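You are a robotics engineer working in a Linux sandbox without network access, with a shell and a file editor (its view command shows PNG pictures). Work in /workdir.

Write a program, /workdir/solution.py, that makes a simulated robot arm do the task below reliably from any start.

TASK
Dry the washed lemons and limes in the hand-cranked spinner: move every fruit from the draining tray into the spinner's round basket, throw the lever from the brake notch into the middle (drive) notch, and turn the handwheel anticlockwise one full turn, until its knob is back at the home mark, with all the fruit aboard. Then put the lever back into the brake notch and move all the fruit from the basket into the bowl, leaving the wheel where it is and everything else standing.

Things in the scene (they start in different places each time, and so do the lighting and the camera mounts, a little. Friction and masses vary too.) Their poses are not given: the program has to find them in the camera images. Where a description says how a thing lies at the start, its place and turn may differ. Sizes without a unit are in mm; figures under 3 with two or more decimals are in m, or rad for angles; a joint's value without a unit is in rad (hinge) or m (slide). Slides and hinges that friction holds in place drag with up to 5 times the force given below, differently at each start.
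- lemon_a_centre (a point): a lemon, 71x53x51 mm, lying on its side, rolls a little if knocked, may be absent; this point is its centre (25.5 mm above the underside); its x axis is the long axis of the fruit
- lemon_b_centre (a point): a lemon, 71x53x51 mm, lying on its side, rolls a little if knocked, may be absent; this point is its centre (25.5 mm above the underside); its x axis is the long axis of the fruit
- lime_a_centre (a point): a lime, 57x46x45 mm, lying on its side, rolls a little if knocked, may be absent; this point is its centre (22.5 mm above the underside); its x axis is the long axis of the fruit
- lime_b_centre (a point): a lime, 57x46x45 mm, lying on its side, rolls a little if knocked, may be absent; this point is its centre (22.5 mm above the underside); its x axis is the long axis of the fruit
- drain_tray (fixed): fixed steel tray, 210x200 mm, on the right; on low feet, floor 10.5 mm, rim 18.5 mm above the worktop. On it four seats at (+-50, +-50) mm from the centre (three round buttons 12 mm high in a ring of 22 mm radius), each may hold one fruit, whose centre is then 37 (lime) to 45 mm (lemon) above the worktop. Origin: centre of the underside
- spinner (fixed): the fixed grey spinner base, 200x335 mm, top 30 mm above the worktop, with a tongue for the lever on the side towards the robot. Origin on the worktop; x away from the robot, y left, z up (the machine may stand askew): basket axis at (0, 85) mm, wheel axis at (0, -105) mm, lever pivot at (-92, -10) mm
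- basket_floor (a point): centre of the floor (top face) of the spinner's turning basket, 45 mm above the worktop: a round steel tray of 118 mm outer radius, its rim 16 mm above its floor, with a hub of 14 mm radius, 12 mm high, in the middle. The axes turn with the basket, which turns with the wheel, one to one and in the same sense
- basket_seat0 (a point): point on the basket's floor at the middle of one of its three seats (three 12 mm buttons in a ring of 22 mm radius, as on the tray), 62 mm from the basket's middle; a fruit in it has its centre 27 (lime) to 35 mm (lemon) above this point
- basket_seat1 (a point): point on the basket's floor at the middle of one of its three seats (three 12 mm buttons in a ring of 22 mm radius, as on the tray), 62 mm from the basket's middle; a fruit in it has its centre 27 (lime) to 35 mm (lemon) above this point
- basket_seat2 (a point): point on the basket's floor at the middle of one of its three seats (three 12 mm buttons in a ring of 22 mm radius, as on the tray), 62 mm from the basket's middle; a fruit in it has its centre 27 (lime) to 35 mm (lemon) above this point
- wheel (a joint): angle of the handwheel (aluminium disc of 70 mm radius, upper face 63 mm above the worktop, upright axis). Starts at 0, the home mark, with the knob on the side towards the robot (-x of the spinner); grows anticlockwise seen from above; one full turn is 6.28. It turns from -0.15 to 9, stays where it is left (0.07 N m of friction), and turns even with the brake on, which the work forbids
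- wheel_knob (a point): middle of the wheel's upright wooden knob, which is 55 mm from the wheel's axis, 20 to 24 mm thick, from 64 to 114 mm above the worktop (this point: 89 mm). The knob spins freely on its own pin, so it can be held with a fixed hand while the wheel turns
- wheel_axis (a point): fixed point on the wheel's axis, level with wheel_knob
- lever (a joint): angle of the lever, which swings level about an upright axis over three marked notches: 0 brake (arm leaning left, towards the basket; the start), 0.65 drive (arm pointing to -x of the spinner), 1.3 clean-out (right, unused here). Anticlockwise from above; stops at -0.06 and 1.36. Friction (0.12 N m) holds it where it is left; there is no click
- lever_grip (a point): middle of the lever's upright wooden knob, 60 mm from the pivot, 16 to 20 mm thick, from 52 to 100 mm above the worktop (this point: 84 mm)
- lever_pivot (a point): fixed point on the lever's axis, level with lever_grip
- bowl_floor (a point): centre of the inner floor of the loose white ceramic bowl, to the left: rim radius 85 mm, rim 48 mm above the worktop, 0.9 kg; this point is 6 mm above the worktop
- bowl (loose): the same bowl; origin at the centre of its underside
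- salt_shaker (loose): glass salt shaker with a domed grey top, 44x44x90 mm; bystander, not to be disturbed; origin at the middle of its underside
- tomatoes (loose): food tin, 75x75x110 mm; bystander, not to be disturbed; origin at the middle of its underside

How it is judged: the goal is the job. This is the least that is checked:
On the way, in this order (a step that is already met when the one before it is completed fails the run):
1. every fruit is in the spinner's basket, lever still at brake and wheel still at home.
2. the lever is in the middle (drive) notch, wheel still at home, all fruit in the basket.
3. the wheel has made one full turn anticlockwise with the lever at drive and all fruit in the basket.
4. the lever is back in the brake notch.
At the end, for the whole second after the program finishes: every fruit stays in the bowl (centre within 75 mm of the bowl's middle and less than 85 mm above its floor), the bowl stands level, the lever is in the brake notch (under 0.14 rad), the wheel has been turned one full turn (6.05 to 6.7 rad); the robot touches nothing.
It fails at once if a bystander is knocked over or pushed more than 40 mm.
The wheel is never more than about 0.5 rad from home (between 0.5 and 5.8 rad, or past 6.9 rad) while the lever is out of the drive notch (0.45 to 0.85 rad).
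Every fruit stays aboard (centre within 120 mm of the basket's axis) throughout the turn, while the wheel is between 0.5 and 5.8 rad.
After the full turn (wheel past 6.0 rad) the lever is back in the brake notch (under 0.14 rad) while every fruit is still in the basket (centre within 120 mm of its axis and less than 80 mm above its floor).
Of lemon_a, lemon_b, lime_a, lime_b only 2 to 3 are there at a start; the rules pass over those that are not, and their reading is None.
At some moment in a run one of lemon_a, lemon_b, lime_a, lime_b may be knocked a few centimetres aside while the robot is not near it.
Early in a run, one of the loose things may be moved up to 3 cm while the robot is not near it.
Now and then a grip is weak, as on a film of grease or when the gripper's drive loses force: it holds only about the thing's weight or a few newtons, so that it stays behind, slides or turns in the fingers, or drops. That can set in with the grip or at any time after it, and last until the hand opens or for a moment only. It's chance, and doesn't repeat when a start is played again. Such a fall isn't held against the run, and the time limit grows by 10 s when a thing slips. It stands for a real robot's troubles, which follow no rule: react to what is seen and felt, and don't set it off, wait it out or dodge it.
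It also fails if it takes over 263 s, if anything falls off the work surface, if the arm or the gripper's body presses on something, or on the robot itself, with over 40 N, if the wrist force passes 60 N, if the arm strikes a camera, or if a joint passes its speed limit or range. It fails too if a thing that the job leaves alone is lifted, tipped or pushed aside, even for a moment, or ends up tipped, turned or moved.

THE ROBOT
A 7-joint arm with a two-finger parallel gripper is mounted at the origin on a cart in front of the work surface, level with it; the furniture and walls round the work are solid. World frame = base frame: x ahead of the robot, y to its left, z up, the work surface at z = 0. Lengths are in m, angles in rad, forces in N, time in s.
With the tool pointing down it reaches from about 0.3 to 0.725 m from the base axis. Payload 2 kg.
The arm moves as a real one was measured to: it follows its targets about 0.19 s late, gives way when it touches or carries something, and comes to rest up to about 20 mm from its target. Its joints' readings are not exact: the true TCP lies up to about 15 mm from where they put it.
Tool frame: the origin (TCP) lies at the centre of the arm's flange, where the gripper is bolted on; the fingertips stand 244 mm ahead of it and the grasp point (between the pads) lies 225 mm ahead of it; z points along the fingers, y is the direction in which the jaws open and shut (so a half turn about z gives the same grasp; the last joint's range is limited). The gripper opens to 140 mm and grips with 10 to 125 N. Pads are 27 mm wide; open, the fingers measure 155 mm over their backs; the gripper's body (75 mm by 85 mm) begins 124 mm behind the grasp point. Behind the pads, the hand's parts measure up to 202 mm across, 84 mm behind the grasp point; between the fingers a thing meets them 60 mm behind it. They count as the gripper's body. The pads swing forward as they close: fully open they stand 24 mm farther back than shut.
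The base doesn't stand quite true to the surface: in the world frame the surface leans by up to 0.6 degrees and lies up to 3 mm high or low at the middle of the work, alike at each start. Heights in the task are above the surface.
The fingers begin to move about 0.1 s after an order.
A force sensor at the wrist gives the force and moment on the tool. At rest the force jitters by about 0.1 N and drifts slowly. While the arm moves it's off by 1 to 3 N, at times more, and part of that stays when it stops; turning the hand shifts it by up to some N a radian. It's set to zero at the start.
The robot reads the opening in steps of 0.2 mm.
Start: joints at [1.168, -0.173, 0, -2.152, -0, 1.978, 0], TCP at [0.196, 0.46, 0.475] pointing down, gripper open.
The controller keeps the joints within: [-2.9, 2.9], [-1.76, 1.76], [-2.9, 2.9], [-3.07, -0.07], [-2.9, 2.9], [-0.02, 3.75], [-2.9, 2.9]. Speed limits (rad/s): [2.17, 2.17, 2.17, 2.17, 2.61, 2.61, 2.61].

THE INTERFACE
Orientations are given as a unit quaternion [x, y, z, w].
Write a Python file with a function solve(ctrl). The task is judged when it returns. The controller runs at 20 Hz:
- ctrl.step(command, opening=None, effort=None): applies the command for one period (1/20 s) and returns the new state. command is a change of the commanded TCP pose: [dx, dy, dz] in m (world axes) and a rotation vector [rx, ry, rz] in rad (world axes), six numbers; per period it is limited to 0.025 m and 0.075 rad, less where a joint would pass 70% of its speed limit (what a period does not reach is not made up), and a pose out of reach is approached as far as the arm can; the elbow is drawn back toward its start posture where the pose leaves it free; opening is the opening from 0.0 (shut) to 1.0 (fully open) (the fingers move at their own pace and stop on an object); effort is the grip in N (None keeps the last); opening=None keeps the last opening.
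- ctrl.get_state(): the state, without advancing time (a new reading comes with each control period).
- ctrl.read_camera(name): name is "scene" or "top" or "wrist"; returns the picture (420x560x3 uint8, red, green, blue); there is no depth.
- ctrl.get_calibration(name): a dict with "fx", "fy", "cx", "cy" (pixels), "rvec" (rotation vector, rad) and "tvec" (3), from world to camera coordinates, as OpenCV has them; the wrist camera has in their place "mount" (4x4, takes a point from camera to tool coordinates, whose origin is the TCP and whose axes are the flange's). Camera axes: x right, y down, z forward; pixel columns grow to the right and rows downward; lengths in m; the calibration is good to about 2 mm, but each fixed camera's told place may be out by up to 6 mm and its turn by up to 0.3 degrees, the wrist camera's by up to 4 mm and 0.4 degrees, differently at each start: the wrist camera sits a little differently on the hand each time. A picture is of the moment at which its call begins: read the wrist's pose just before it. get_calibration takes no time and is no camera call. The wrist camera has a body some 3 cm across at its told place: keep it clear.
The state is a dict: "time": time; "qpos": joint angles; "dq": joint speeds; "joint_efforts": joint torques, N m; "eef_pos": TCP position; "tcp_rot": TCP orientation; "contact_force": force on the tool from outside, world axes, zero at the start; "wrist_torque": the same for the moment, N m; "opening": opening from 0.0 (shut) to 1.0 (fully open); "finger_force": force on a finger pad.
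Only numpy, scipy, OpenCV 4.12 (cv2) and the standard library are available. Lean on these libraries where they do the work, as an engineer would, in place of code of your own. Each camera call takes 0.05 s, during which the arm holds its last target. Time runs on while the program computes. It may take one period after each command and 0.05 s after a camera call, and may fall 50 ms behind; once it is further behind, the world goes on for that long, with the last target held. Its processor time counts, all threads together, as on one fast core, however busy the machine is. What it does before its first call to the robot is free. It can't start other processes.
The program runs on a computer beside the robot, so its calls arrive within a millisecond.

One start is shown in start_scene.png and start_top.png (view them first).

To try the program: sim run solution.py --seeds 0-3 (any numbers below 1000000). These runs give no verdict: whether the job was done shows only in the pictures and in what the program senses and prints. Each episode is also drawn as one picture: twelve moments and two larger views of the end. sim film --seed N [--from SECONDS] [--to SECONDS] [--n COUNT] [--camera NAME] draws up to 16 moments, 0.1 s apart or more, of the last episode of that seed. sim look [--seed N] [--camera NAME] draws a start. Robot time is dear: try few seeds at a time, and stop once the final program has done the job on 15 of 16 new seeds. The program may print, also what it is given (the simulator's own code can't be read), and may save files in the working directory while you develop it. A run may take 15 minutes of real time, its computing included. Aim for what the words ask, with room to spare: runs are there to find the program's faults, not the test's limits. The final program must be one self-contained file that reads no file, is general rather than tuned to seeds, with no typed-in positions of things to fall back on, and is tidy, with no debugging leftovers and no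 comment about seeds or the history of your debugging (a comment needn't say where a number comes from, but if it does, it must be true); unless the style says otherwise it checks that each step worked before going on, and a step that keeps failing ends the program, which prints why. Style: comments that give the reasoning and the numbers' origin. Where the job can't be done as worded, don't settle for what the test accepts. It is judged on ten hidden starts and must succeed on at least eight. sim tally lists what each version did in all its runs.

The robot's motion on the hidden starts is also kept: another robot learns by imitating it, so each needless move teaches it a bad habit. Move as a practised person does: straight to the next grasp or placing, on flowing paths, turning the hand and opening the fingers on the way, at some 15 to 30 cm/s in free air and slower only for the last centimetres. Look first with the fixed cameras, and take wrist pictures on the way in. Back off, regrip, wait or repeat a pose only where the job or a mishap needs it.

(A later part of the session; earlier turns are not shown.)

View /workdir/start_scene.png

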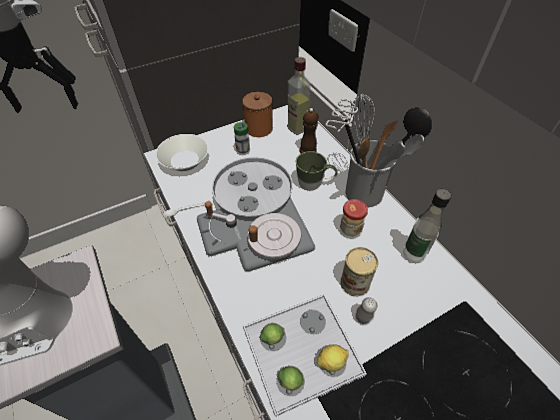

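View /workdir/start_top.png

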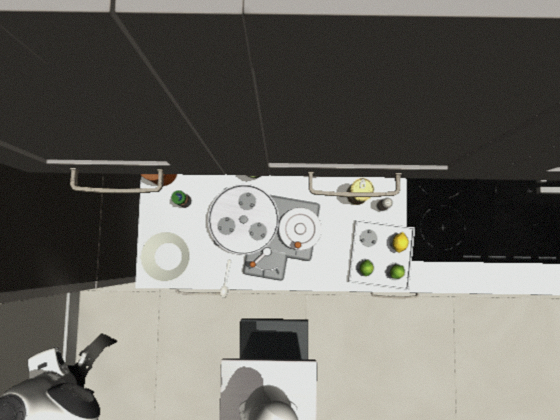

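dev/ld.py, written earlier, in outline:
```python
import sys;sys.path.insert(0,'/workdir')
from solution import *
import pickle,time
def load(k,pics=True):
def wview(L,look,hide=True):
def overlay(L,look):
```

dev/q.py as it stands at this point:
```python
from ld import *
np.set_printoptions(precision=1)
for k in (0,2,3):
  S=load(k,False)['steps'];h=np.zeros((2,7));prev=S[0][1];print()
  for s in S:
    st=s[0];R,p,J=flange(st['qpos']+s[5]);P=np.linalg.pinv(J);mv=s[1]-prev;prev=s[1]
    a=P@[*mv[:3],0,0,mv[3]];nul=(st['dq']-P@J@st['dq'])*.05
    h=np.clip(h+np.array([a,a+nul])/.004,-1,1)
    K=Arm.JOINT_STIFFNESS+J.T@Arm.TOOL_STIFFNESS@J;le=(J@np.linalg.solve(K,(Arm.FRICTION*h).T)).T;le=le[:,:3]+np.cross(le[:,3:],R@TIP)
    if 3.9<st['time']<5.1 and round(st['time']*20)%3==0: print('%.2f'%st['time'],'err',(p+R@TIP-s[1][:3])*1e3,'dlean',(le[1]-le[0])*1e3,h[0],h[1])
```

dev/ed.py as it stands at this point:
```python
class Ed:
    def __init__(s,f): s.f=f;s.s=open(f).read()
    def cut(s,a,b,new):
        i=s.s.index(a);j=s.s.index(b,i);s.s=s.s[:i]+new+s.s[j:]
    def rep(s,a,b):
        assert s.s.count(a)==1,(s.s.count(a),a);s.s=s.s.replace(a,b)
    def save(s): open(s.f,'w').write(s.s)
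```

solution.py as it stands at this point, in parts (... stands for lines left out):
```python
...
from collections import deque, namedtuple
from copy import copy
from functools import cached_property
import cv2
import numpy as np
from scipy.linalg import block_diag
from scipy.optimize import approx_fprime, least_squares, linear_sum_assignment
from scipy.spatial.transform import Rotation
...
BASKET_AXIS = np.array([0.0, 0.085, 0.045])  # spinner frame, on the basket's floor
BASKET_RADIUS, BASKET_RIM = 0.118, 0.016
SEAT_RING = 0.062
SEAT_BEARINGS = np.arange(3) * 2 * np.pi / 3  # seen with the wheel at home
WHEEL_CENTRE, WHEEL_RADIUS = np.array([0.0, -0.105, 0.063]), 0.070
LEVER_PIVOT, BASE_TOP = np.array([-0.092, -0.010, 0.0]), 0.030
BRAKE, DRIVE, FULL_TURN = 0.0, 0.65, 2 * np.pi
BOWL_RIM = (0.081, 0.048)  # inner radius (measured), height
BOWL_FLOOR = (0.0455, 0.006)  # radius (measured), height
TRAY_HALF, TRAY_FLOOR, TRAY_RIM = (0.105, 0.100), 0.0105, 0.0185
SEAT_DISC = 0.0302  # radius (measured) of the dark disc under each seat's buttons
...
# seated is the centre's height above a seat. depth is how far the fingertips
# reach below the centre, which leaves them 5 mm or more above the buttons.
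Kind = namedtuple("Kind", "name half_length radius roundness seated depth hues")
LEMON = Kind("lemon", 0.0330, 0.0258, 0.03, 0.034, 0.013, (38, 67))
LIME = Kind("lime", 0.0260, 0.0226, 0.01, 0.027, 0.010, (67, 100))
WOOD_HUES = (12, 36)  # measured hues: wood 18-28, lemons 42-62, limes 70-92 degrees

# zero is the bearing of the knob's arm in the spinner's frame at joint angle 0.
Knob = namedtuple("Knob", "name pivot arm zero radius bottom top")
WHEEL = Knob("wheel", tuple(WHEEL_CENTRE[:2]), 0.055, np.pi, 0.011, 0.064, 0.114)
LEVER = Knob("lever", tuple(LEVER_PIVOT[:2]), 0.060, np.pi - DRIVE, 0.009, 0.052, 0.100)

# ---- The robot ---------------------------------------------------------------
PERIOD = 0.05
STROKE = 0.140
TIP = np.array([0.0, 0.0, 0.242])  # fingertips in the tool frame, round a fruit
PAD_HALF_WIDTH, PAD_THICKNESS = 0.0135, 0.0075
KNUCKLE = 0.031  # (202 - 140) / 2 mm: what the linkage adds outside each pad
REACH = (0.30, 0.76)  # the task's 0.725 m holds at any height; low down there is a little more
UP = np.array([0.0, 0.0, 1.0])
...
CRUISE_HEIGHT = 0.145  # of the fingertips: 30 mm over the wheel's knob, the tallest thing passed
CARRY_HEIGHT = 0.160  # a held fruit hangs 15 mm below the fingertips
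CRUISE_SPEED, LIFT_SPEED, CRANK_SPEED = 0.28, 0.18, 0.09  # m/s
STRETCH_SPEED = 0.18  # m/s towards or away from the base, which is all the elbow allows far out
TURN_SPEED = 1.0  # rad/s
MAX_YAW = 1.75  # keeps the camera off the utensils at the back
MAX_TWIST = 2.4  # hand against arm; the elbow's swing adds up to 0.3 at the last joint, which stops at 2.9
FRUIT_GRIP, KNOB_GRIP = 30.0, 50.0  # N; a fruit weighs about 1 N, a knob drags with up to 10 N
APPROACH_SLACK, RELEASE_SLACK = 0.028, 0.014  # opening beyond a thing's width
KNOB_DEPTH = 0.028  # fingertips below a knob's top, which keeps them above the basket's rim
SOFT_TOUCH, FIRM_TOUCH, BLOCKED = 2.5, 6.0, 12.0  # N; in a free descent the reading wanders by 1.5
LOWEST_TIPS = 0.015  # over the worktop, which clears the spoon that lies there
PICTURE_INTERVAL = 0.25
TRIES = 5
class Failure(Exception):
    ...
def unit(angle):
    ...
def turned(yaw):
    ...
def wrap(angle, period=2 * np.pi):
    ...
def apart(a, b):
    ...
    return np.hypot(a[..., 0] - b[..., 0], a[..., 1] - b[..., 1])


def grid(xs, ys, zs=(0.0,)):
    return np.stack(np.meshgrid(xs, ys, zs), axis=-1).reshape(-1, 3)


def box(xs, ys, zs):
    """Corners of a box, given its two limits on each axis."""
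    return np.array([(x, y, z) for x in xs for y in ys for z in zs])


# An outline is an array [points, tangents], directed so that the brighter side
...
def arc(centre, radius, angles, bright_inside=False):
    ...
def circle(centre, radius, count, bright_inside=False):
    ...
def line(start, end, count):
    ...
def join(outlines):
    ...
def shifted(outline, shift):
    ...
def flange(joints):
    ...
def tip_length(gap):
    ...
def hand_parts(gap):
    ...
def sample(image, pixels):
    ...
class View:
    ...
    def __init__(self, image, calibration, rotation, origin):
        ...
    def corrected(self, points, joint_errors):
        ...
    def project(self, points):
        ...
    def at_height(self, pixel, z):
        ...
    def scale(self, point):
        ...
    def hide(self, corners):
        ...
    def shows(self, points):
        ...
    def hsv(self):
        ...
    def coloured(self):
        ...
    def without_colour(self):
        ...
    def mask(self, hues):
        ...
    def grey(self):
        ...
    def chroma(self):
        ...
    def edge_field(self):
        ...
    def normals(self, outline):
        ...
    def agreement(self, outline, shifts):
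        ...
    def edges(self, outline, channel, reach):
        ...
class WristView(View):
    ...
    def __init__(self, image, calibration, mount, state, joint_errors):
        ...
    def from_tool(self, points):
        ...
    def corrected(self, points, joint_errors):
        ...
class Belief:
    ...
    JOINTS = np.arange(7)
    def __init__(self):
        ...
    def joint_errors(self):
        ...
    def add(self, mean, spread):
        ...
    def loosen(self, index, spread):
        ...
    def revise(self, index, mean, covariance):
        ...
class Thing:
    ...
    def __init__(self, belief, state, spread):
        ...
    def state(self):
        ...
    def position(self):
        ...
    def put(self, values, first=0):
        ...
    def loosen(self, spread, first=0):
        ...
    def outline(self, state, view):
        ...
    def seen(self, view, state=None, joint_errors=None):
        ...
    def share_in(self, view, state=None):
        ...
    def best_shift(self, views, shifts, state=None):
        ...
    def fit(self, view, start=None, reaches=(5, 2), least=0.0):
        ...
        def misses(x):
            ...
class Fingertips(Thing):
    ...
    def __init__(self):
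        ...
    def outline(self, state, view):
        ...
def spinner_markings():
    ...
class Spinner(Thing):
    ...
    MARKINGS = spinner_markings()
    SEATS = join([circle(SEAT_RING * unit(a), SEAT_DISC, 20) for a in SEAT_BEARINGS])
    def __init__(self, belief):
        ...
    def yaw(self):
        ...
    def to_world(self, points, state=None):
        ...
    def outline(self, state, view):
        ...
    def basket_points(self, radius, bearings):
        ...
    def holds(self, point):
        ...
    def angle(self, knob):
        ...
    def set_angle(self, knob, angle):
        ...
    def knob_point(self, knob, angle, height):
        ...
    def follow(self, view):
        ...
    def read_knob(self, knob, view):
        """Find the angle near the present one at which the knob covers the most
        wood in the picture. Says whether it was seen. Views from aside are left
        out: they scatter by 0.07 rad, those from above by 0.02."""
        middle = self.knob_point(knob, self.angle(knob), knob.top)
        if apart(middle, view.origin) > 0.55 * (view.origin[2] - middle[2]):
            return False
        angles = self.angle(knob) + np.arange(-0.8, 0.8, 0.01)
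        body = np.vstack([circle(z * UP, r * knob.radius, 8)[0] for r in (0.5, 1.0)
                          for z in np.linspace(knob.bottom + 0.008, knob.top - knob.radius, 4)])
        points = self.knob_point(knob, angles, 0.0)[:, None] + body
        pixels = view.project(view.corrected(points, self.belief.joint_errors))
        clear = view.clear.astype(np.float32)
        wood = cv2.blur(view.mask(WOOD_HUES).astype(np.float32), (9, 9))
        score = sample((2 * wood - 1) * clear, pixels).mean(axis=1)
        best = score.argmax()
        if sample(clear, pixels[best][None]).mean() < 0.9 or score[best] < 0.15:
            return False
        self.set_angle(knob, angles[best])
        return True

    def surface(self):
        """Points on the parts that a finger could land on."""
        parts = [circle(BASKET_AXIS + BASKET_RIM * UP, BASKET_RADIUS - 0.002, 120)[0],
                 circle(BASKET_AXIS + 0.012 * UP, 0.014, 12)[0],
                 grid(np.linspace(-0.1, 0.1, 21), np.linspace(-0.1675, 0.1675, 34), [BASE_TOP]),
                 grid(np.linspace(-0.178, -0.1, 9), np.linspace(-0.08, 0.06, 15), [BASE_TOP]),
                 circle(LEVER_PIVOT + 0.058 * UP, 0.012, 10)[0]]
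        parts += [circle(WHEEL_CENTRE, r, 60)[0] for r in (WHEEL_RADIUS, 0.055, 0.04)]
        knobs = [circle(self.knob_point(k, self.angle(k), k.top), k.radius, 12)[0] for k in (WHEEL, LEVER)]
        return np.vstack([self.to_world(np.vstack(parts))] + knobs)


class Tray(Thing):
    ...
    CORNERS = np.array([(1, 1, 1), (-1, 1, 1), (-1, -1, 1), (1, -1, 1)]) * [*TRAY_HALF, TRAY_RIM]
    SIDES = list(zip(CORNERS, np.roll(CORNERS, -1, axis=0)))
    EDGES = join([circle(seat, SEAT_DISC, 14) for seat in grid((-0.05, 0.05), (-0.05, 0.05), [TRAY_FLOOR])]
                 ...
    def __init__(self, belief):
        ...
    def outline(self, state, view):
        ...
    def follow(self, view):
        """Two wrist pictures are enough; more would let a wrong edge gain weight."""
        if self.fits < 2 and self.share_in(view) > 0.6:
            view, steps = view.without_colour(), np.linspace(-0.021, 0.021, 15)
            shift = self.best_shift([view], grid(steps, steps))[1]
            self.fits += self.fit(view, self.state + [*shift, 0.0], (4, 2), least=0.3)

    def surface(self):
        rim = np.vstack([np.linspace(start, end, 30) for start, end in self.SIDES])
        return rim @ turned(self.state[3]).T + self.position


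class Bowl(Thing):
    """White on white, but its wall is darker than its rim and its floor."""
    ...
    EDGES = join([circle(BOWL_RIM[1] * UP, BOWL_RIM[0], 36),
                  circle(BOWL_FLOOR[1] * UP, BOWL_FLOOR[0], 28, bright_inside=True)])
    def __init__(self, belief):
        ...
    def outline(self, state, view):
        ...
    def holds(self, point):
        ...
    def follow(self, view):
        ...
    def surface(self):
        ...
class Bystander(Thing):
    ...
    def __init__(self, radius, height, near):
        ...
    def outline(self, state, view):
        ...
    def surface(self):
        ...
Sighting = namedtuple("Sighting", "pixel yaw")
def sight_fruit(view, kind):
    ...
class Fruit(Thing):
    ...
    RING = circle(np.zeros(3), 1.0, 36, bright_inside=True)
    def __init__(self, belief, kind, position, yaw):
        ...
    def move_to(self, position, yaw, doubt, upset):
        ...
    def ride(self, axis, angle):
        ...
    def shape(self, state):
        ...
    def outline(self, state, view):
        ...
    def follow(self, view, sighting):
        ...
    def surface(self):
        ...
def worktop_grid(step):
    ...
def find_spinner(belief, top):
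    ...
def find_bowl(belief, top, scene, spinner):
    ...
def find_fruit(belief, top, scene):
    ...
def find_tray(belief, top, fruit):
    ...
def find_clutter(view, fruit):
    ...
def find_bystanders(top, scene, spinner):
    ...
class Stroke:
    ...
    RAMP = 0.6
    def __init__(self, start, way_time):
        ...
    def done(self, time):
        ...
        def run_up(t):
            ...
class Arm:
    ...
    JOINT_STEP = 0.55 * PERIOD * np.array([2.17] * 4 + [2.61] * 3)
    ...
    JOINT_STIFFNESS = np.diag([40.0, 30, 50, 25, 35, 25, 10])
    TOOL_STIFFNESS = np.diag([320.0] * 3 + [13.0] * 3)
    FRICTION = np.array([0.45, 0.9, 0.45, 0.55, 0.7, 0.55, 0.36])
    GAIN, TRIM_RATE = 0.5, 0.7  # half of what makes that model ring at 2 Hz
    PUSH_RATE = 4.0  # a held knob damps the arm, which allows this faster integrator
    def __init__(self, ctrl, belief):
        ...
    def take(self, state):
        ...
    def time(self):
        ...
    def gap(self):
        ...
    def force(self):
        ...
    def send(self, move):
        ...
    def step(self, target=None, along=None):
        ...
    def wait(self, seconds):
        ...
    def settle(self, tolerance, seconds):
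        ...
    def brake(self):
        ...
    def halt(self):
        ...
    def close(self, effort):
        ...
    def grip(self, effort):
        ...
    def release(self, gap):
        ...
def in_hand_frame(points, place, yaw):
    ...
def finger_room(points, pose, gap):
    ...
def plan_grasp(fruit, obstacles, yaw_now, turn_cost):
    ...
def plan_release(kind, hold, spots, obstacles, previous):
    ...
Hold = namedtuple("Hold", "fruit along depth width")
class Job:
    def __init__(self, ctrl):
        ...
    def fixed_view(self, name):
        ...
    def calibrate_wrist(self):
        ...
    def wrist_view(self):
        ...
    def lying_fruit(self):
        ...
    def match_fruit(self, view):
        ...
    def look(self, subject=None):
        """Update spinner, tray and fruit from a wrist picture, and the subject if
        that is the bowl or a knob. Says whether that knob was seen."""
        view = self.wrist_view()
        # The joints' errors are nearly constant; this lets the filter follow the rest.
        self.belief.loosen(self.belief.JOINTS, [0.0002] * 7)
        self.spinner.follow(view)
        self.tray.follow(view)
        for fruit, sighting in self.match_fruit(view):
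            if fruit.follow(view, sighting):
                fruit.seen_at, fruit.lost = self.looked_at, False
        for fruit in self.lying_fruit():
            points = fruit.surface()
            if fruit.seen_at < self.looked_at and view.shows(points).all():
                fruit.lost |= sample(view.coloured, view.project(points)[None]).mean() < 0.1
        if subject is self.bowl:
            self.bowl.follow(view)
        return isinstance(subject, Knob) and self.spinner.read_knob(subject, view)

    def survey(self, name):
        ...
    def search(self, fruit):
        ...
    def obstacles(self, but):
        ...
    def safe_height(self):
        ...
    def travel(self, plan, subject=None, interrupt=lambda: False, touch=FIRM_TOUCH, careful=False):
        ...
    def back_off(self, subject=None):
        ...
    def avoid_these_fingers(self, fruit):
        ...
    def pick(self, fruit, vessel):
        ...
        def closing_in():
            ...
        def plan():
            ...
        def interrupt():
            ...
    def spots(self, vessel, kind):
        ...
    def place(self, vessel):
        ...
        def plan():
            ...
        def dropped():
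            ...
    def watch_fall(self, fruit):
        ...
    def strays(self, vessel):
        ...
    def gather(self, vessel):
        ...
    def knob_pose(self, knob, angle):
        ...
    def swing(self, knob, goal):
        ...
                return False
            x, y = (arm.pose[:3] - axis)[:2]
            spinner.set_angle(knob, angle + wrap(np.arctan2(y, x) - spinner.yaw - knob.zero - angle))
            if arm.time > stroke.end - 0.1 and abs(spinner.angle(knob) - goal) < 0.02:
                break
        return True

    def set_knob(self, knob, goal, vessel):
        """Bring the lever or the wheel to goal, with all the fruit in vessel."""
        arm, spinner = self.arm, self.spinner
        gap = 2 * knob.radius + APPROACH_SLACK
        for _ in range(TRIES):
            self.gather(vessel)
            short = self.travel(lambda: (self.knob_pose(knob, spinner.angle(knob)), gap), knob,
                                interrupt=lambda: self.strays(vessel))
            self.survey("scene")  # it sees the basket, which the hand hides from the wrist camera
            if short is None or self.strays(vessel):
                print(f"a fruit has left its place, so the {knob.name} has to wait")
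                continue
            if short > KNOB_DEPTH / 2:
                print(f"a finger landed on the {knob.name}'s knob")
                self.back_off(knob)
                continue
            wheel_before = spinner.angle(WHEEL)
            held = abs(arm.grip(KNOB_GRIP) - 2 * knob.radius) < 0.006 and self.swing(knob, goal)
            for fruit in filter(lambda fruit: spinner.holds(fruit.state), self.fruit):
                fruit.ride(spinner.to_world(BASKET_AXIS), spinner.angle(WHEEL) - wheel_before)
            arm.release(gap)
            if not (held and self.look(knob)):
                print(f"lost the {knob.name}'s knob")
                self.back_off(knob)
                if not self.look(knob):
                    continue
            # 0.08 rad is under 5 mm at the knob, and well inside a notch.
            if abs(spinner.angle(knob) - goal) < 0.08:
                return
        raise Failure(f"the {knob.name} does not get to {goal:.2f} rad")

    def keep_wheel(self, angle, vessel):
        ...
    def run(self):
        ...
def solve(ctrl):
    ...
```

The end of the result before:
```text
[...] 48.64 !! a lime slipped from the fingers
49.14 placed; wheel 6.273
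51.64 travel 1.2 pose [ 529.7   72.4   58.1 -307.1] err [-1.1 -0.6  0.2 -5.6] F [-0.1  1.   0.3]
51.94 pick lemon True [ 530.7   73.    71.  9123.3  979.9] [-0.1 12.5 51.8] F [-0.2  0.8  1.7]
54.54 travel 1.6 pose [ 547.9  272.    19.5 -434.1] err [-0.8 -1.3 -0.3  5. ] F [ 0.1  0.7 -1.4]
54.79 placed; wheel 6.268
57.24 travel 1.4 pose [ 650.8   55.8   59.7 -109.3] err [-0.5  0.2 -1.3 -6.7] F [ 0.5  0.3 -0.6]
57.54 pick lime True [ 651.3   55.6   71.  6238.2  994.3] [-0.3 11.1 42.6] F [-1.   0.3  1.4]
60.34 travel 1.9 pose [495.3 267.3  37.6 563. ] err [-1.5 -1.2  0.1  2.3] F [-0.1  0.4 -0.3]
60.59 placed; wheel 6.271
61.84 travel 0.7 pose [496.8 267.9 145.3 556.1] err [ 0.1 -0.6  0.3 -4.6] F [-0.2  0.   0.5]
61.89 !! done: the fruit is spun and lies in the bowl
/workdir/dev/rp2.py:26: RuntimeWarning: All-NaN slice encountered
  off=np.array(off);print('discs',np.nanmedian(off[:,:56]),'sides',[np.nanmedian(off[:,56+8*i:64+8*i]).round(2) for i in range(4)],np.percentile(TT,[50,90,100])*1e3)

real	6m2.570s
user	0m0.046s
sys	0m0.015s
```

```bash
cd /workdir && export OMP_NUM_THREADS=1 OPENBLAS_NUM_THREADS=1 && cat > dev/q.py <<'E'
from ld import *
L=load(0);ims=[]
for l in L['looks']:
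    if 6.9<l['t']<11.4:
        print('%.2f'%l['t'],*[(f[0],f[1]*1e3,f[2],f[3]) for f in l['fruit'] if abs(f[1][1]+.2)<.1]);ims.append(overlay(L,l))
sheet(ims[::2])
E
python3 dev/q.py
```

View /workdir/pics/z.png

```text
7.17 ('lime', array([  537.9,  -196.4,    17.5, -4116. ,   999.4]), True, False)
7.38 ('lime', array([  546.6,  -215.6,     7.3, -4311.8,  1000.2]), True, False)
7.58 ('lime', array([  549.7,  -221.3,     2.9, -4481. ,  1000.6]), True, False)
7.78 ('lime', array([  550.1,  -222.7,     1.1, -4570.2,  1000.5]), True, False)
8.03 ('lime', array([  550.2,  -223.3,     0.2, -4601.5,  1000.3]), True, False)
8.28 ('lime', array([  550.4,  -223.8,    -0.5, -4625.9,  1000.3]), True, False)
8.53 ('lime', array([  550.4,  -223.6,    -0.9, -4644.3,   999.8]), True, False)
8.78 ('lime', array([  550.4,  -223.6,    -0.9, -4643.6,   999.8]), False, np.False_)
9.03 ('lime', array([  550.5,  -223.7,    -0.9, -4643.2,   999.9]), False, np.False_)
9.28 ('lime', array([  548.4,  -219.3,     1.3, -4647.7,   996.6]), True, False)
9.53 ('lime', array([  547.4,  -217.5,     2.2, -4569.2,   994.9]), True, False)
9.78 ('lime', array([  546.9,  -216.5,     2.5, -4487.8,   993.8]), True, False)
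10.03 ('lime', array([  546.7,  -216.3,     2.3, -4446.1,   993.5]), True, False)
10.28 ('lime', array([  546.5,  -216.5,     2.2, -4420.7,   993.4]), True, False)
10.53 ('lime', array([  546.4,  -216.7,     2.7, -4447.8,   993.2]), True, False)
10.78 ('lime', array([  546.2,  -216.8,     3.7, -4462.5,   992.7]), True, False)
11.03 ('lime', array([  546. ,  -216.8,     4.9, -4495.9,   991.8]), True, False)
```

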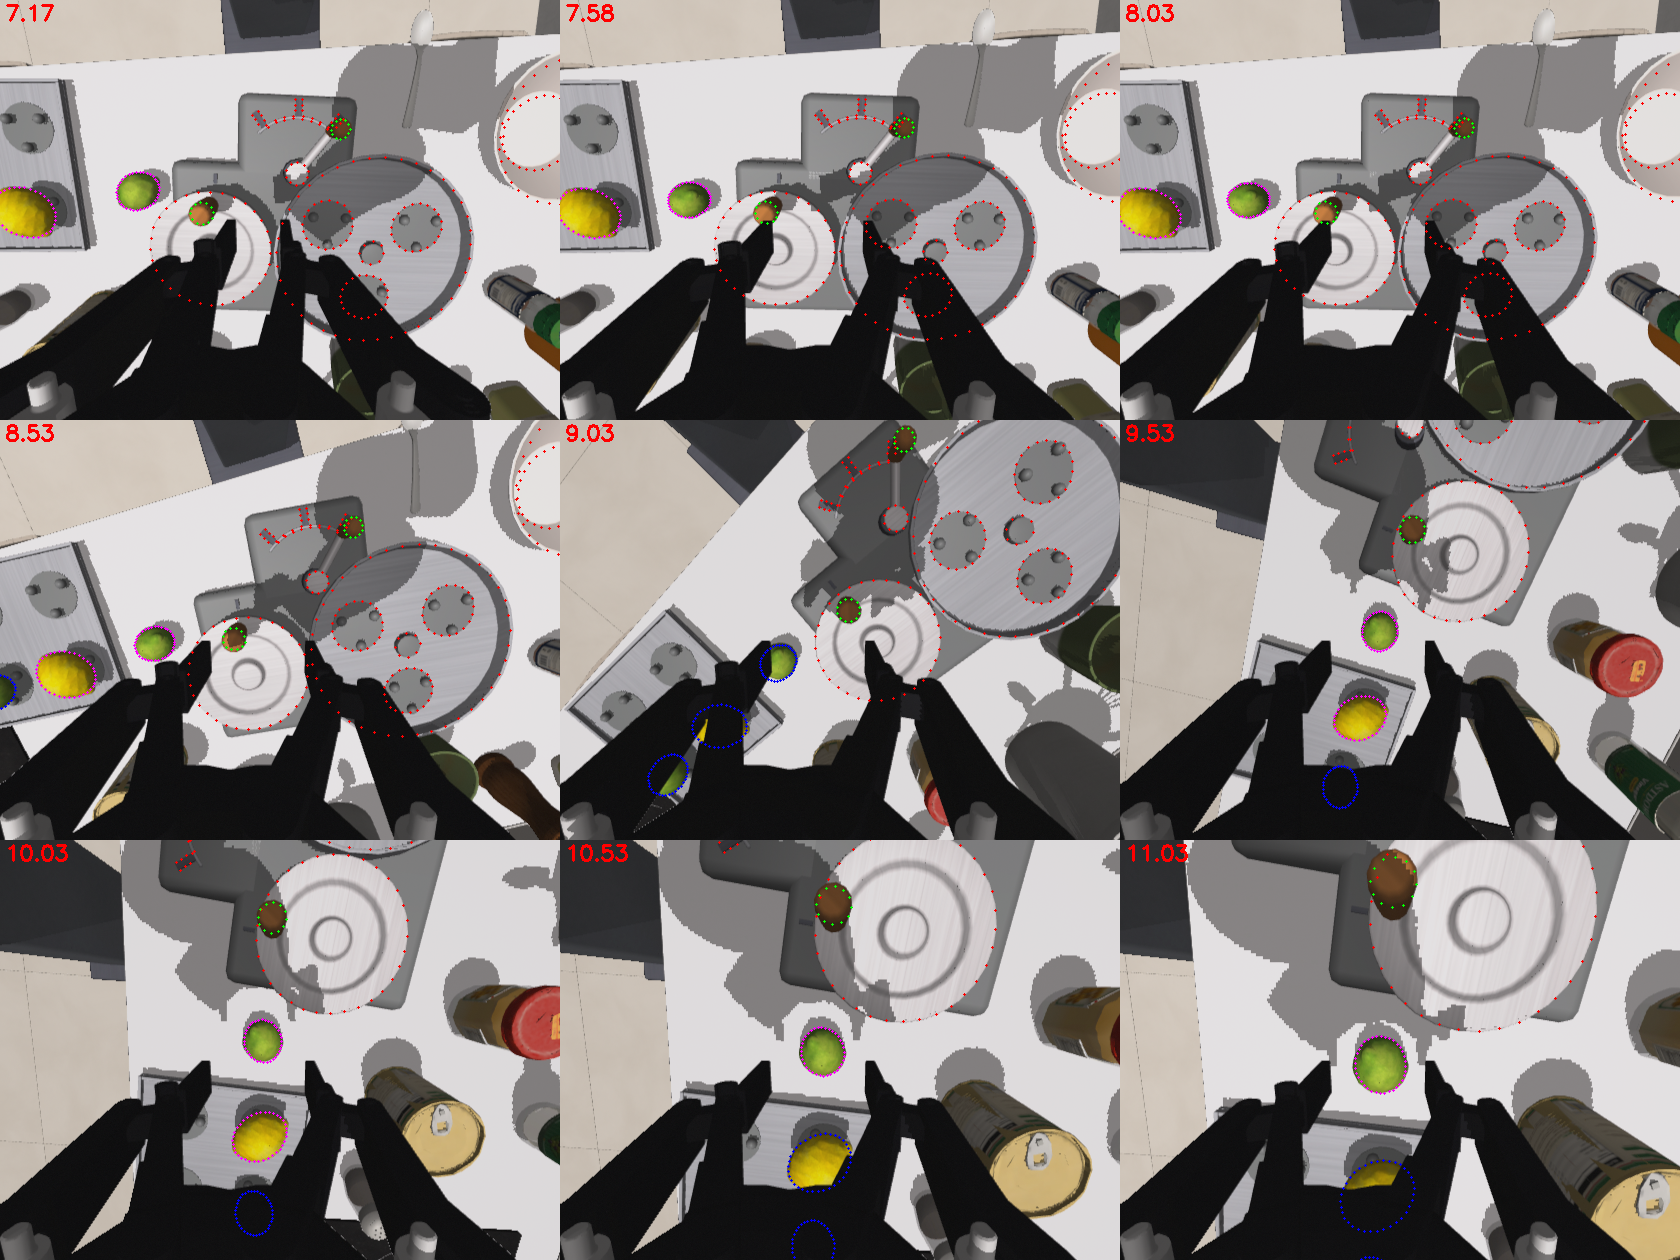

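```bash
cd /workdir && cat > dev/p6.py <<'E'
from ed import Ed
e=Ed('/workdir/solution.py')
e.rep('''# zero is the bearing of the knob's arm in the spinner's frame at joint angle 0.
Knob = namedtuple("Knob", "name pivot arm zero radius bottom top")
WHEEL = Knob("wheel", tuple(WHEEL_CENTRE[:2]), 0.055, np.pi, 0.011, 0.064, 0.114)
LEVER = Knob("lever", tuple(LEVER_PIVOT[:2]), 0.060, np.pi - DRIVE, 0.009, 0.052, 0.100)
''','''# zero is the bearing of the knob's arm in the spinner's frame at joint angle 0;
# doubt is how far from the hand's angle it may have stayed behind.
Knob = namedtuple("Knob", "name pivot arm zero doubt radius bottom top")
WHEEL = Knob("wheel", tuple(WHEEL_CENTRE[:2]), 0.055, np.pi, np.pi, 0.011, 0.064, 0.114)
LEVER = Knob("lever", tuple(LEVER_PIVOT[:2]), 0.060, np.pi - DRIVE, 0.8, 0.009, 0.052, 0.100)
''')
e.cut('''        """Find the angle near the present one''','''        body = np.vstack([circle(z * UP''','''        """Find the angle at which the knob covers the most wood in the picture.
        Says whether it was seen. Views from aside are left out: they scatter by
        0.07 rad, those from above by 0.02."""
        angles = self.angle(knob) + np.arange(-knob.doubt, knob.doubt, 0.01)
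''')
e.rep('''        if sample(clear, pixels[best][None]).mean() < 0.9 or score[best] < 0.15:
''','''        top = self.knob_point(knob, angles[best], knob.top)
        aside = apart(top, view.origin) > 0.55 * (view.origin[2] - top[2])
        if aside or sample(clear, pixels[best][None]).mean() < 0.9 or score[best] < 0.15:
''')
e.cut('''        """Points on the parts that a finger could land on."""''','''        knobs = [circle(''','''        """Points on the parts that a finger or a fruit could land on."""
        parts = [circle(BASKET_AXIS + BASKET_RIM * UP, BASKET_RADIUS - 0.002, 120)[0],
                 disc(BASKET_AXIS, BASKET_RADIUS), circle(BASKET_AXIS + 0.012 * UP, 0.014, 12)[0],
                 disc(WHEEL_CENTRE, WHEEL_RADIUS), circle(WHEEL_CENTRE, WHEEL_RADIUS, 60)[0],
                 grid(np.linspace(-0.1, 0.1, 21), np.linspace(-0.1675, 0.1675, 34), [BASE_TOP]),
                 grid(np.linspace(-0.178, -0.1, 9), np.linspace(-0.08, 0.06, 15), [BASE_TOP]),
                 circle(LEVER_PIVOT + 0.058 * UP, 0.012, 10)[0]]
''')
e.rep('''def box(xs, ys, zs):''','''def disc(centre, radius):
    """Points that cover a level disc, 12 mm apart."""
    points = grid(*[np.arange(-radius, radius, 0.012)] * 2)
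    return centre + points[np.linalg.norm(points, axis=1) < radius]


def box(xs, ys, zs):''')
e.rep('''        return rim @ turned(self.state[3]).T + self.position
''','''        floor = grid(*(np.linspace(-half, half, 18) for half in TRAY_HALF), [TRAY_FLOOR])
        return np.vstack([rim, floor]) @ turned(self.state[3]).T + self.position
''')
e.rep('''    def surface(self):
        """Points on the upper half."""''','''    def rest_on(self, surfaces, view):
        """A tilted fruit seems up to 20 mm farther off than it is. Slide it along
        the line of sight until it lies on what is under it."""
        floor = surfaces[apart(surfaces, self.state) < 0.009, 2].max(initial=0.0)
        height = np.clip(self.state[2], floor + self.kind.radius, floor + self.kind.seated)
        self.put(view.at_height(view.project(self.position), height))

    def surface(self):
        """Points on the upper half."""''')
e.rep('''                fruit.seen_at, fruit.lost = self.looked_at, False
''','''                fruit.seen_at, fruit.lost = self.looked_at, False
                if fruit.upset and not self.bowl.holds(fruit.state):
                    fruit.rest_on(np.vstack([self.spinner.surface(), self.tray.surface()]), view)
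''')
e.rep('''    def set_knob(self, knob''','''    def find_knob(self, knob):
        """Look from above, and if the hand hides the knob, from beyond its path."""
        self.back_off(knob)
        if self.look(knob):
            return True
        beyond = self.spinner.to_world(np.array([knob.pivot[0] + knob.arm, knob.pivot[1], CRUISE_HEIGHT]))
        self.travel(lambda: (np.append(beyond, self.spinner.yaw), None), knob)
        return self.look(knob)

    def set_knob(self, knob''')
e.rep('''                self.back_off(knob)
                if not self.look(knob):
                    continue
''','''                if not (self.find_knob(knob) or held):
                    continue
''')
e.save()
E
cd dev && python3 p6.py && cd .. && export OMP_NUM_THREADS=1 OPENBLAS_NUM_THREADS=1 && cat > dev/q.py <<'E'
from ld import *
for k in range(4):
  L=load(k);o=[];T=[]
  for l in L['looks']:
    v=wview(L,l);B=Belief();B.mean[:7]=l['dq'];sp=Spinner(B);sp.put(l['sp']);v.coloured
    t=time.process_time();r=sp.read_knob(WHEEL,v);T.append(time.process_time()-t)
    o.append('%.1f:%s'%(l['t'],'%.2f'%sp.state[6] if r else '-'))
  print(k,np.median(T),' '.join(x for x in o if x[-1]!='-'))
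E
python3 dev/q.py
```

```text
0 0.008898269000000125 7.2:0.02 8.5:0.01 8.8:0.01 9.0:0.01 9.3:-0.02 9.5:-0.04 9.8:-0.05 10.0:-0.05 10.3:-0.05 10.5:-0.05 10.8:-0.05 11.0:-0.05 11.7:-0.06 12.0:-0.06 12.2:-0.06 12.5:-0.05 12.7:-0.04 13.0:0.03 13.7:0.05 15.9:0.05 16.2:0.01 19.5:-0.06 19.8:-0.02 20.0:0.01 20.3:0.03 23.3:0.02 23.6:0.02 23.8:-0.04 24.1:-0.06 27.4:-0.06 27.7:-0.04 27.9:0.03 28.2:0.05 36.4:0.00 39.5:0.92 39.7:0.92 40.0:0.92 40.2:0.91 40.7:0.91 41.0:0.91 41.2:0.91 41.5:0.90 43.1:0.93 43.3:0.93 43.6:0.93 43.8:0.93 44.3:0.92 44.6:0.93 44.8:0.93 45.1:0.93 46.4:0.93 46.6:0.93 46.9:0.93 47.1:0.92 47.6:0.92 47.9:0.92 48.1:0.92 48.4:0.92 49.7:0.92 49.9:0.93 50.2:0.92 50.4:0.92 50.9:0.92 51.1:0.92 51.4:0.92 51.6:0.91 52.9:0.92 53.2:0.92 53.4:0.93 53.7:0.93 54.1:0.93
1 0.008055405000000349 6.9:-0.02 7.1:-0.02 7.2:-0.02 7.4:-0.02 7.7:-0.02 7.9:-0.02 8.2:-0.04 11.0:-0.05 11.2:-0.03 11.5:0.01 11.7:0.03 12.0:0.04 14.1:0.03 14.4:-0.00 19.7:0.01 20.0:0.02 23.2:-0.02 27.9:-0.01 28.1:0.03 37.3:0.00 37.6:-0.00
2 0.0057117349999997735 2.8:-0.01 12.2:0.01 14.5:0.04 14.7:0.02 15.0:-0.01 15.2:-0.05 15.5:-0.09 18.1:-0.06 18.4:-0.01 18.6:0.02 18.9:0.05 26.6:-0.02 32.6:6.28 32.9:6.27 33.1:6.28 33.4:6.28 33.9:6.27 34.1:6.28 34.4:6.27
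3 0.007929171999999873 6.8:0.01 9.1:0.04 9.4:0.01 9.6:0.00 9.9:-0.03 10.1:-0.05 13.0:-0.05 13.2:-0.03 13.5:0.01 13.7:0.03 14.0:0.03 16.1:0.04 16.4:0.00 20.7:0.01 20.9:0.04 33.1:0.01 33.4:0.00 39.4:6.27 39.6:6.27 39.9:6.27 40.1:6.27 40.4:6.28
```

```bash
cd /workdir && export OMP_NUM_THREADS=1 OPENBLAS_NUM_THREADS=1 && awk 'length>110{print FILENAME": "FNR": "length}' solution.py; python3 -m pyflakes solution.py 2>&1 | head; python3 - <<'E'
import re,ast
s=open('/workdir/solution.py').read()
t=ast.parse(s)
names=set()
for n in ast.walk(t):
    if isinstance(n,(ast.FunctionDef,ast.ClassDef)):names.add(n.name)
    if isinstance(n,ast.Name) and isinstance(n.ctx,ast.Store):names.add(n.id)
    if isinstance(n,ast.Attribute) and isinstance(n.ctx,ast.Store):names.add(n.attr)
print([n for n in names if len(re.findall(r'\b%s\b'%n,s))<2])
E
cat > dev/q.py <<'E'
from ld import *
B=Belief();sp=Spinner(B);sp.put([.59,-.03,0,-.07]);tr=Tray(B);tr.put([.487,-.372,.002,.057])
for kind in(LIME,LEMON):
  for p in([.5016,-.2475,0],[.43,-.29,.0125]):
    f=Fruit(B,kind,np.array(p)+[0,kind.radius-.0226,kind.radius+.002],2.9186);t=time.process_time()
    ob=np.vstack([sp.surface(),tr.surface()]);pose,gap=plan_grasp(f,ob,0.,4);print(kind.name,pose*1e3,gap,finger_room(ob,pose,gap),time.process_time()-t)
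E
python3 dev/q.py; sed -n '/^# ---- The job/,$p' solution.py
```

```text
solution.py: 400: 111
solution.py: 960: 113
solution.py: 1006: 111
solution.py: 1010: 112
solution.py: 1131: 111
solution.py: 1138: 114
solution.py: 1201: 112
solution.py: 1323: 114
solution.py: 1371: 112
[]
lime [  501.6  -247.5    15.  -1532. ] 0.07957251278968944 0.008973139514545229 0.003822977999999977
lime [ 430.  -290.    27.1 -223. ] 0.0732 0.01319999999999999 0.0027144909999999856
lemon [ 501.6 -244.3   22.8 -223. ] 0.0676 0.0046 0.002735774999999996
lemon [ 430.  -286.8   27.3 -223. ] 0.0796 0.013600000000000015 0.002600280999999982
# ---- The job -----------------------------------------------------------------
# Where the held fruit's centre is: along the pads and above the fingertips.
Hold = namedtuple("Hold", "fruit along depth width")


class Job:
    def __init__(self, ctrl):
        self.ctrl, self.belief = ctrl, Belief()
        self.calibration = {name: ctrl.get_calibration(name) for name in ("top", "scene", "wrist")}
        top, scene = self.fixed_view("top"), self.fixed_view("scene")
        self.mount = self.calibrate_wrist()
        self.spinner = find_spinner(self.belief, top)
        self.bowl = find_bowl(self.belief, top, scene, self.spinner)
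        self.fruit = find_fruit(self.belief, top, scene)
        self.tray = find_tray(self.belief, top, self.fruit)
        self.tin, self.salt = find_bystanders(top, scene, self.spinner)
        self.clutter = {"top": find_clutter(top, self.fruit), "scene": find_clutter(scene, self.fruit)}
        self.arm = Arm(ctrl, self.belief)
        self.hold = None
        self.bumps = []  # where a fingertip may have landed on something unknown
        self.looked_at = -np.inf

    # -- Looking --
    def fixed_view(self, name):
        calibration = self.calibration[name]
        rotation = cv2.Rodrigues(calibration["rvec"])[0].T
        return View(self.ctrl.read_camera(name), calibration, rotation, -rotation @ calibration["tvec"])

    def calibrate_wrist(self):
        mount = np.array(self.calibration["wrist"]["mount"])
        view = View(self.ctrl.read_camera("wrist"), self.calibration["wrist"], mount[:3, :3], mount[:3, 3])
        fingertips = Fingertips()
        if fingertips.fit(view, reaches=(9, 4, 2)):  # otherwise the told mount will do
            mount[:3, 3] -= fingertips.state
        return mount

    def wrist_view(self):
        state = self.ctrl.get_state()
        view = WristView(self.ctrl.read_camera("wrist"), self.calibration["wrist"], self.mount,
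                         state, self.belief.joint_errors)
        if self.hold:
            view.hide(view.from_tool(TIP + box((-0.042, 0.042), (-0.028, 0.028), (-self.hold.depth,))))
        self.looked_at = state["time"]
        return view

    def lying_fruit(self):
        return [fruit for fruit in self.fruit if not (self.hold and fruit is self.hold.fruit)]

    def match_fruit(self, view):
        """Pairs (fruit, sighting). A fruit is looked for within 10 cm of its last
        place, which covers a knock; a lost one anywhere, among the patches left over."""
        pairs = []
        for kind in (LEMON, LIME):
            known = [fruit for fruit in self.lying_fruit() if fruit.kind is kind]
            sightings = sight_fruit(view, kind) if known else []
            if sightings:
                ways = np.array([[apart(view.at_height(s.pixel, fruit.state[2]), fruit.state)
                                  for s in sightings] for fruit in known])
                lost = np.array([[fruit.lost] for fruit in known])
                costs = np.where(lost, 0.03 + 0.01 * ways, np.where(ways < 0.1, ways, 1.0))
                pairs += [(known[i], sightings[j]) for i, j in zip(*linear_sum_assignment(costs))
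                          if costs[i, j] < 1.0]
        return pairs

    def look(self, subject=None):
        """Update spinner, tray and fruit from a wrist picture, and the subject if
        that is the bowl or a knob. Says whether that knob was seen."""
        view = self.wrist_view()
        # The joints' errors are nearly constant; this lets the filter follow the rest.
        self.belief.loosen(self.belief.JOINTS, [0.0002] * 7)
        self.spinner.follow(view)
        self.tray.follow(view)
        for fruit, sighting in self.match_fruit(view):
            if fruit.follow(view, sighting):
                fruit.seen_at, fruit.lost = self.looked_at, False
                if fruit.upset and not self.bowl.holds(fruit.state):
                    fruit.rest_on(np.vstack([self.spinner.surface(), self.tray.surface()]), view)
        for fruit in self.lying_fruit():
            points = fruit.surface()
            if fruit.seen_at < self.looked_at and view.shows(points).all():
                fruit.lost |= sample(view.coloured, view.project(points)[None]).mean() < 0.1
        if subject is self.bowl:
            self.bowl.follow(view)
        return isinstance(subject, Knob) and self.spinner.read_knob(subject, view)

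    def survey(self, name):
        """Check the fruit with a fixed camera. It is too coarse to improve on the
        wrist's estimates, so only a clear change of place is taken over, and only
        if a whole fruit's outline fits there."""
        view = self.fixed_view(name)
        view.clear &= ~self.clutter[name]
        view.hide(np.vstack([self.tin.surface(), self.tin.surface() * [1, 1, 0]]))  # it may have been moved
        for fruit, sighting in self.match_fruit(view):
            point = view.at_height(sighting.pixel, 0.055 if fruit.lost else fruit.state[2])
            if (fruit.lost or apart(point, fruit.state) > 0.04) \
                    and Fruit(Belief(), fruit.kind, point, sighting.yaw).fit(view, reaches=(3, 2), least=0.65):
                fruit.move_to(point, sighting.yaw, 0.025, upset=True)

    def search(self, fruit):
        """Find a lost fruit: from here if possible, else from high above the
        spinner, the bowl and the tray's side, which also unblocks the fixed cameras."""
        middle = self.spinner.to_world(LEVER_PIVOT)
        lookouts = [np.array([middle[0], y, 0.25, 0.0]) for y in (middle[1], self.bowl.state[1], middle[1] - 0.3)]
        lookouts.sort(key=lambda pose: -apart(pose, self.arm.pose))
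        while True:
            self.look()
            for name in ("top", "scene"):
                if fruit.lost:
                    self.survey(name)
            if not fruit.lost:
                return
            if not lookouts:
                raise Failure(f"a {fruit.kind.name} is nowhere to be seen")
            lookout = lookouts.pop()
            self.travel(lambda: (lookout, None), interrupt=lambda: not fruit.lost)

    def obstacles(self, but):
        things = [self.spinner, self.tray, self.bowl, self.tin, self.salt]
        things += [fruit for fruit in self.fruit if fruit is not but]
        return np.vstack([thing.surface() for thing in things] + self.bumps)

    # -- Moving --
    @property
    def safe_height(self):
        return CARRY_HEIGHT if self.hold else CRUISE_HEIGHT

    def travel(self, plan, subject=None, interrupt=lambda: False, touch=FIRM_TOUCH, careful=False):
        """Go to the (pose, gap) that plan() gives, asking it again after every
        picture. Ends early when interrupt() says so, or when the hand meets
        something; in the last 20 mm a force of touch is enough for that. Returns
        how far from its goal the hand stopped, or None if it was interrupted."""
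        arm = self.arm
        start, now = arm.target, arm.time
        aim, gap = plan()
        height = max(aim[2], self.safe_height)
        rising = height - start[2] > 0.02
        # A long way bows out round the base, where a straight one would fold the arm up.
        middle, radii = (start + aim)[:2] / 2, np.hypot(*np.transpose([start[:2], aim[:2]]))
        bow = middle * max(0.0, 0.9 * radii.min() / np.hypot(*middle) - 1)
        way_time = max(np.hypot(apart(start, aim), 2 * np.hypot(*bow)) / CRUISE_SPEED,
                       np.ptp(radii) / STRETCH_SPEED, abs(aim[3] - start[3]) / TURN_SPEED)
        # The overlaps round the corners, and still leave the first and the last
        # 45 mm of height upright: that takes the fingers past the fruit's tops.
        cross = Stroke(now + 0.35 * rising, way_time)
        rise = Stroke(now, (height - start[2]) / LIFT_SPEED) if rising else cross
        descent = Stroke(max(cross.end - 0.5, rise.end - 0.2 if rising else now),
                         (height - aim[2]) / (LIFT_SPEED / 2 if careful else LIFT_SPEED))
        end = descent.end if height > aim[2] else max(cross.end, rise.end)
        eased, goal = aim, aim
        forces = deque(maxlen=8)
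        while now < end:
            if now - self.looked_at > PICTURE_INTERVAL - 0.01 and now < end - 0.3:
                self.look(subject)
                aim, gap = plan()
            if interrupt():
                arm.brake()
                return None
            if gap is not None and (not rising or now > cross.start + 0.25):
                arm.gap_order = gap
            # Two filters in a row blend corrections in without a jolt.
            eased = eased + np.clip(0.45 * (aim - eased), [-0.01] * 3 + [-0.05], [0.01] * 3 + [0.05])
            goal = goal + 0.45 * (eased - goal)
            due = arm.time + PERIOD
            target = start + (goal - start) * cross.done(due)
            target[:2] += bow * np.sin(np.pi * cross.done(due)) ** 2
            target[2] = start[2] + (height - start[2]) * rise.done(due) + (goal[2] - height) * descent.done(due)
            arm.step(target)
            now = arm.time
            # The sensor's offset wanders, so a touch is a rise over its recent past.
            forces.append(arm.force[2])
            limit = touch if arm.pose[2] < aim[2] + 0.02 else FIRM_TOUCH
            touched = now > descent.start + 0.3 and forces[-1] - np.median(forces) > limit
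            if touched or -arm.force @ arm.velocity > BLOCKED * np.linalg.norm(arm.velocity):
                arm.halt()
                break
        else:
            arm.step(aim)
            arm.settle(0.003, 0.3)
        return np.linalg.norm((arm.pose - aim)[:3])

    def back_off(self, subject=None):
        """Straight up, for a fresh view of what lies below."""
        pose = np.array([*self.arm.target[:2], self.safe_height, self.arm.target[3]])
        self.travel(lambda: (pose, None), subject)

    # -- Fruit --
    def avoid_these_fingers(self, fruit):
        """Make the next try at the fruit put the fingertips somewhere else."""
        arm = self.arm
        aside = (arm.gap + PAD_THICKNESS) / 2 * unit(arm.pose[3] + np.pi / 2)
        self.bumps += [arm.pose[:3] + aside, arm.pose[:3] - aside]
        fruit.upset = True

    def pick(self, fruit, vessel):
        """Take a fruit that is to go into vessel. Says whether it is in the hand."""
        arm, began = self.arm, self.arm.time
        yaw = arm.target[3]

        def closing_in():
            """The last moment at which the hand, being late, can still stop above the fruit."""
            return arm.velocity[2] < -0.02 and arm.target[2] < fruit.state[2] + fruit.kind.radius + 0.015

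        def plan():
            nonlocal yaw
            # Once the hand is on its way down, turning is dearer than a lime's waist.
            coming_down = arm.velocity[2] < -0.02 and apart(arm.target, fruit.state) < 0.08
            pose, gap = plan_grasp(fruit, self.obstacles(fruit), yaw, 15 if coming_down else 4)
            yaw = pose[3]
            return pose, gap

        def interrupt():
            """Never come down on a fruit that has not been seen, or is rolling."""
            fruit.lost |= closing_in() and fruit.seen_at < began
            astray = apart(arm.target, fruit.state) > 0.018 or abs(arm.target[3] - yaw) > 0.35
            return fruit.lost or (closing_in() and astray) or vessel.holds(fruit.state)

        short = self.travel(plan, vessel, interrupt, careful=fruit.upset)
        if short is None:
            return False
        if short > (0.004 if arm.pose[2] > fruit.state[2] - 0.001 else 0.02):  # past its waist is far enough
            print(f"a finger landed on something beside a {fruit.kind.name}")
            self.avoid_these_fingers(fruit)
            self.back_off()
            return False
        open_gap = arm.gap_order
        width = arm.grip(FRUIT_GRIP)
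        if not 1.5 * fruit.kind.radius < width < 2.3 * fruit.kind.half_length:
            print(f"missed a {fruit.kind.name}")
            arm.release(open_gap)
            self.back_off()
            return False
        offset = fruit.position - arm.pose[:3]
        self.hold, self.bumps = Hold(fruit, offset @ unit(arm.pose[3]), offset[2], width), []
        return True

    def spots(self, vessel, kind):
        """Places for a fruit: (its centre at rest, yaw of the hand, cost in mm of fall)."""
        if vessel is self.spinner:
            # The seats, from the tray's side on; the floor between them if a
            # knocked fruit is in the way.
            seats = vessel.basket_points(SEAT_RING, SEAT_BEARINGS[::-1]) + kind.seated * UP
            floor = vessel.basket_points(0.078, SEAT_BEARINGS + np.pi / 3) + kind.radius * UP
            places = list(zip([*seats, *floor], (0, 1, 2, 20, 20, 20)))
        else:
            # The inner ring is on the floor and leaves room for the next fruit; from the
            # outer ones a fruit slides down the wall. The far left is left out, as a
            # tall cupboard stands as little as 30 mm from the rim.
            offsets = np.vstack([circle(np.zeros(3), radius, 12)[0] for radius in (0.024, 0.036, 0.048)])
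            floor = vessel.position + (BOWL_FLOOR[1] + kind.radius) * UP
            places = [(floor + offset, 0) for offset in offsets if offset[1] < 0.02]
        return [(centre, self.spinner.yaw + turn, cost + 10 * abs(turn))
                for centre, cost in places for turn in (0.0, 0.5, -0.5)]

    def place(self, vessel):
        arm, hold, fruit = self.arm, self.hold, self.hold.fruit
        chosen = None

        def plan():
            nonlocal chosen
            spots = self.spots(vessel, fruit.kind)
            if arm.velocity[2] < -0.02 and chosen is not None:
                # On the way down it is too late for another spot.
                spots = [min(spots, key=lambda spot: abs(spot[1] - chosen[3])
                             + apart(spot[0], chosen[:3] + hold.along * unit(chosen[3])))]
            chosen = plan_release(fruit.kind, hold, spots, self.obstacles(fruit), chosen)
            return chosen, None

        def dropped():
            return arm.gap < 1.3 * fruit.kind.radius

        for _ in range(TRIES):
            short = self.travel(plan, vessel, dropped, SOFT_TOUCH)
            slipped, caught = short is None or dropped(), arm.force[2] < -0.75 * BLOCKED
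            if slipped or caught or short < 0.035:  # another fruit may hold it up by that much
                break
            print(f"something is in the way of the {fruit.kind.name}")
            self.bumps.append(arm.pose[:3])
            self.back_off(vessel)
            chosen = None
        else:
            raise Failure(f"there is no place to set the {fruit.kind.name} down")
        self.hold, self.bumps = None, []
        if slipped:
            print(f"a {fruit.kind.name} slipped from the fingers")
            arm.release(hold.width + APPROACH_SLACK)
            self.watch_fall(fruit)
            return
        fruit.move_to(arm.pose[:3] + hold.along * unit(arm.pose[3]) + hold.depth * UP, arm.pose[3], 0.004, caught)
        if caught:
            print(f"the fingers caught something fixed along with a {fruit.kind.name}")
            self.avoid_these_fingers(fruit)
        arm.release(arm.gap + RELEASE_SLACK)

    def watch_fall(self, fruit):
        """Follow a dropped fruit until it lies still, or has failed to show twice."""
        fruit.lost = fruit.upset = True
        self.look()
        for _ in range(12):
            before, was_lost = fruit.position, fruit.lost
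            self.arm.wait(0.15)
            self.look()
            if was_lost == fruit.lost and apart(before, fruit.state) < 0.003:
                return

    def strays(self, vessel):
        return [fruit for fruit in self.fruit if fruit.lost or not vessel.holds(fruit.state)]

    def gather(self, vessel):
        """Bring every fruit into the basket or the bowl, nearest first."""
        for _ in range(TRIES * len(self.fruit)):
            strays = self.strays(vessel)
            if not strays:
                return
            fruit = min(strays, key=lambda f: (not f.lost, apart(f.state, self.arm.pose)))
            if fruit.lost:
                self.search(fruit)
            elif np.hypot(*fruit.state[:2]) > REACH[1]:
                raise Failure(f"a {fruit.kind.name} has rolled out of reach")
            elif self.pick(fruit, vessel):
                self.place(vessel)
        if self.strays(vessel):
            raise Failure("a fruit keeps getting away")

    # -- Lever and wheel --
    def knob_pose(self, knob, angle):
        """The pads face the way the knob goes at the end of its path, so where it
        stops does not depend on friction: the hand turns with the lever, and
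        keeps the bearing of the home mark at the wheel, whose knob spins."""
        yaw = self.spinner.yaw + (angle - DRIVE if knob is LEVER else 0.0)
        return np.append(self.spinner.knob_point(knob, angle, knob.top - KNOB_DEPTH), yaw)

    def swing(self, knob, goal):
        """Lead the held knob round its axis; False if it left the fingers or jammed."""
        arm, spinner = self.arm, self.spinner
        start, width = spinner.angle(knob), arm.gap
        stroke = Stroke(arm.time, abs(goal - start) / (CRANK_SPEED / knob.arm if knob is WHEEL else TURN_SPEED))
        axis = spinner.to_world(np.append(knob.pivot, knob.top - KNOB_DEPTH))
        # A stiff knob bends the arm; the push gets 2 s more to make that up.
        while arm.time < stroke.end + 2.0:
            angle = spinner.angle(knob)
            arm.step(self.knob_pose(knob, start + (goal - start) * stroke.done(arm.time + PERIOD)),
                     along=unit(spinner.yaw + knob.zero + angle + np.pi / 2))
            if abs(arm.gap - width) > 0.005 or np.linalg.norm(arm.force) > 35:
                arm.brake()
                return False
            x, y = (arm.pose[:3] - axis)[:2]
            spinner.set_angle(knob, angle + wrap(np.arctan2(y, x) - spinner.yaw - knob.zero - angle))
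            if arm.time > stroke.end - 0.1 and abs(spinner.angle(knob) - goal) < 0.02:
                break
        return True

    def find_knob(self, knob):
        """Look from above, and if the hand hides the knob, from beyond its path."""
        self.back_off(knob)
        if self.look(knob):
            return True
        beyond = self.spinner.to_world(np.array([knob.pivot[0] + knob.arm, knob.pivot[1], CRUISE_HEIGHT]))
        self.travel(lambda: (np.append(beyond, self.spinner.yaw), None), knob)
        return self.look(knob)

    def set_knob(self, knob, goal, vessel):
        """Bring the lever or the wheel to goal, with all the fruit in vessel."""
        arm, spinner = self.arm, self.spinner
        gap = 2 * knob.radius + APPROACH_SLACK
        for _ in range(TRIES):
            self.gather(vessel)
            short = self.travel(lambda: (self.knob_pose(knob, spinner.angle(knob)), gap), knob,
                                interrupt=lambda: self.strays(vessel))
            self.survey("scene")  # it sees the basket, which the hand hides from the wrist camera
            if short is None or self.strays(vessel):
                print(f"a fruit has left its place, so the {knob.name} has to wait")
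                continue
            if short > KNOB_DEPTH / 2:
                print(f"a finger landed on the {knob.name}'s knob")
                self.back_off(knob)
                continue
            wheel_before = spinner.angle(WHEEL)
            held = abs(arm.grip(KNOB_GRIP) - 2 * knob.radius) < 0.006 and self.swing(knob, goal)
            for fruit in filter(lambda fruit: spinner.holds(fruit.state), self.fruit):
                fruit.ride(spinner.to_world(BASKET_AXIS), spinner.angle(WHEEL) - wheel_before)
            arm.release(gap)
            if not (held and self.look(knob)):
                print(f"lost the {knob.name}'s knob")
                if not (self.find_knob(knob) or held):
                    continue
            # 0.08 rad is under 5 mm at the knob, and well inside a notch.
            if abs(spinner.angle(knob) - goal) < 0.08:
                return
        raise Failure(f"the {knob.name} does not get to {goal:.2f} rad")

    def keep_wheel(self, angle, vessel):
        """A falling fruit can nudge the basket, and the wheel with it."""
        if abs(self.spinner.angle(WHEEL) - angle) > 0.14:
            print("the wheel has been nudged off its mark")
            self.set_knob(WHEEL, angle, vessel)

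    def run(self):
        basket = self.spinner
        self.gather(basket)
        self.keep_wheel(0.0, basket)
        self.set_knob(LEVER, DRIVE, basket)
        self.set_knob(WHEEL, FULL_TURN, basket)
        self.set_knob(LEVER, BRAKE, basket)
        for _ in range(TRIES):
            self.gather(self.bowl)
            self.keep_wheel(FULL_TURN, self.bowl)
            self.back_off(self.bowl)
            self.look(self.bowl)
            if not self.strays(self.bowl):
                return
        raise Failure("the fruit does not stay in the bowl")


def solve(ctrl):
    try:
        Job(ctrl).run()
        print("done: the fruit is spun and lies in the bowl")
    except Failure as reason:
        print(f"stopped: {reason}")
```

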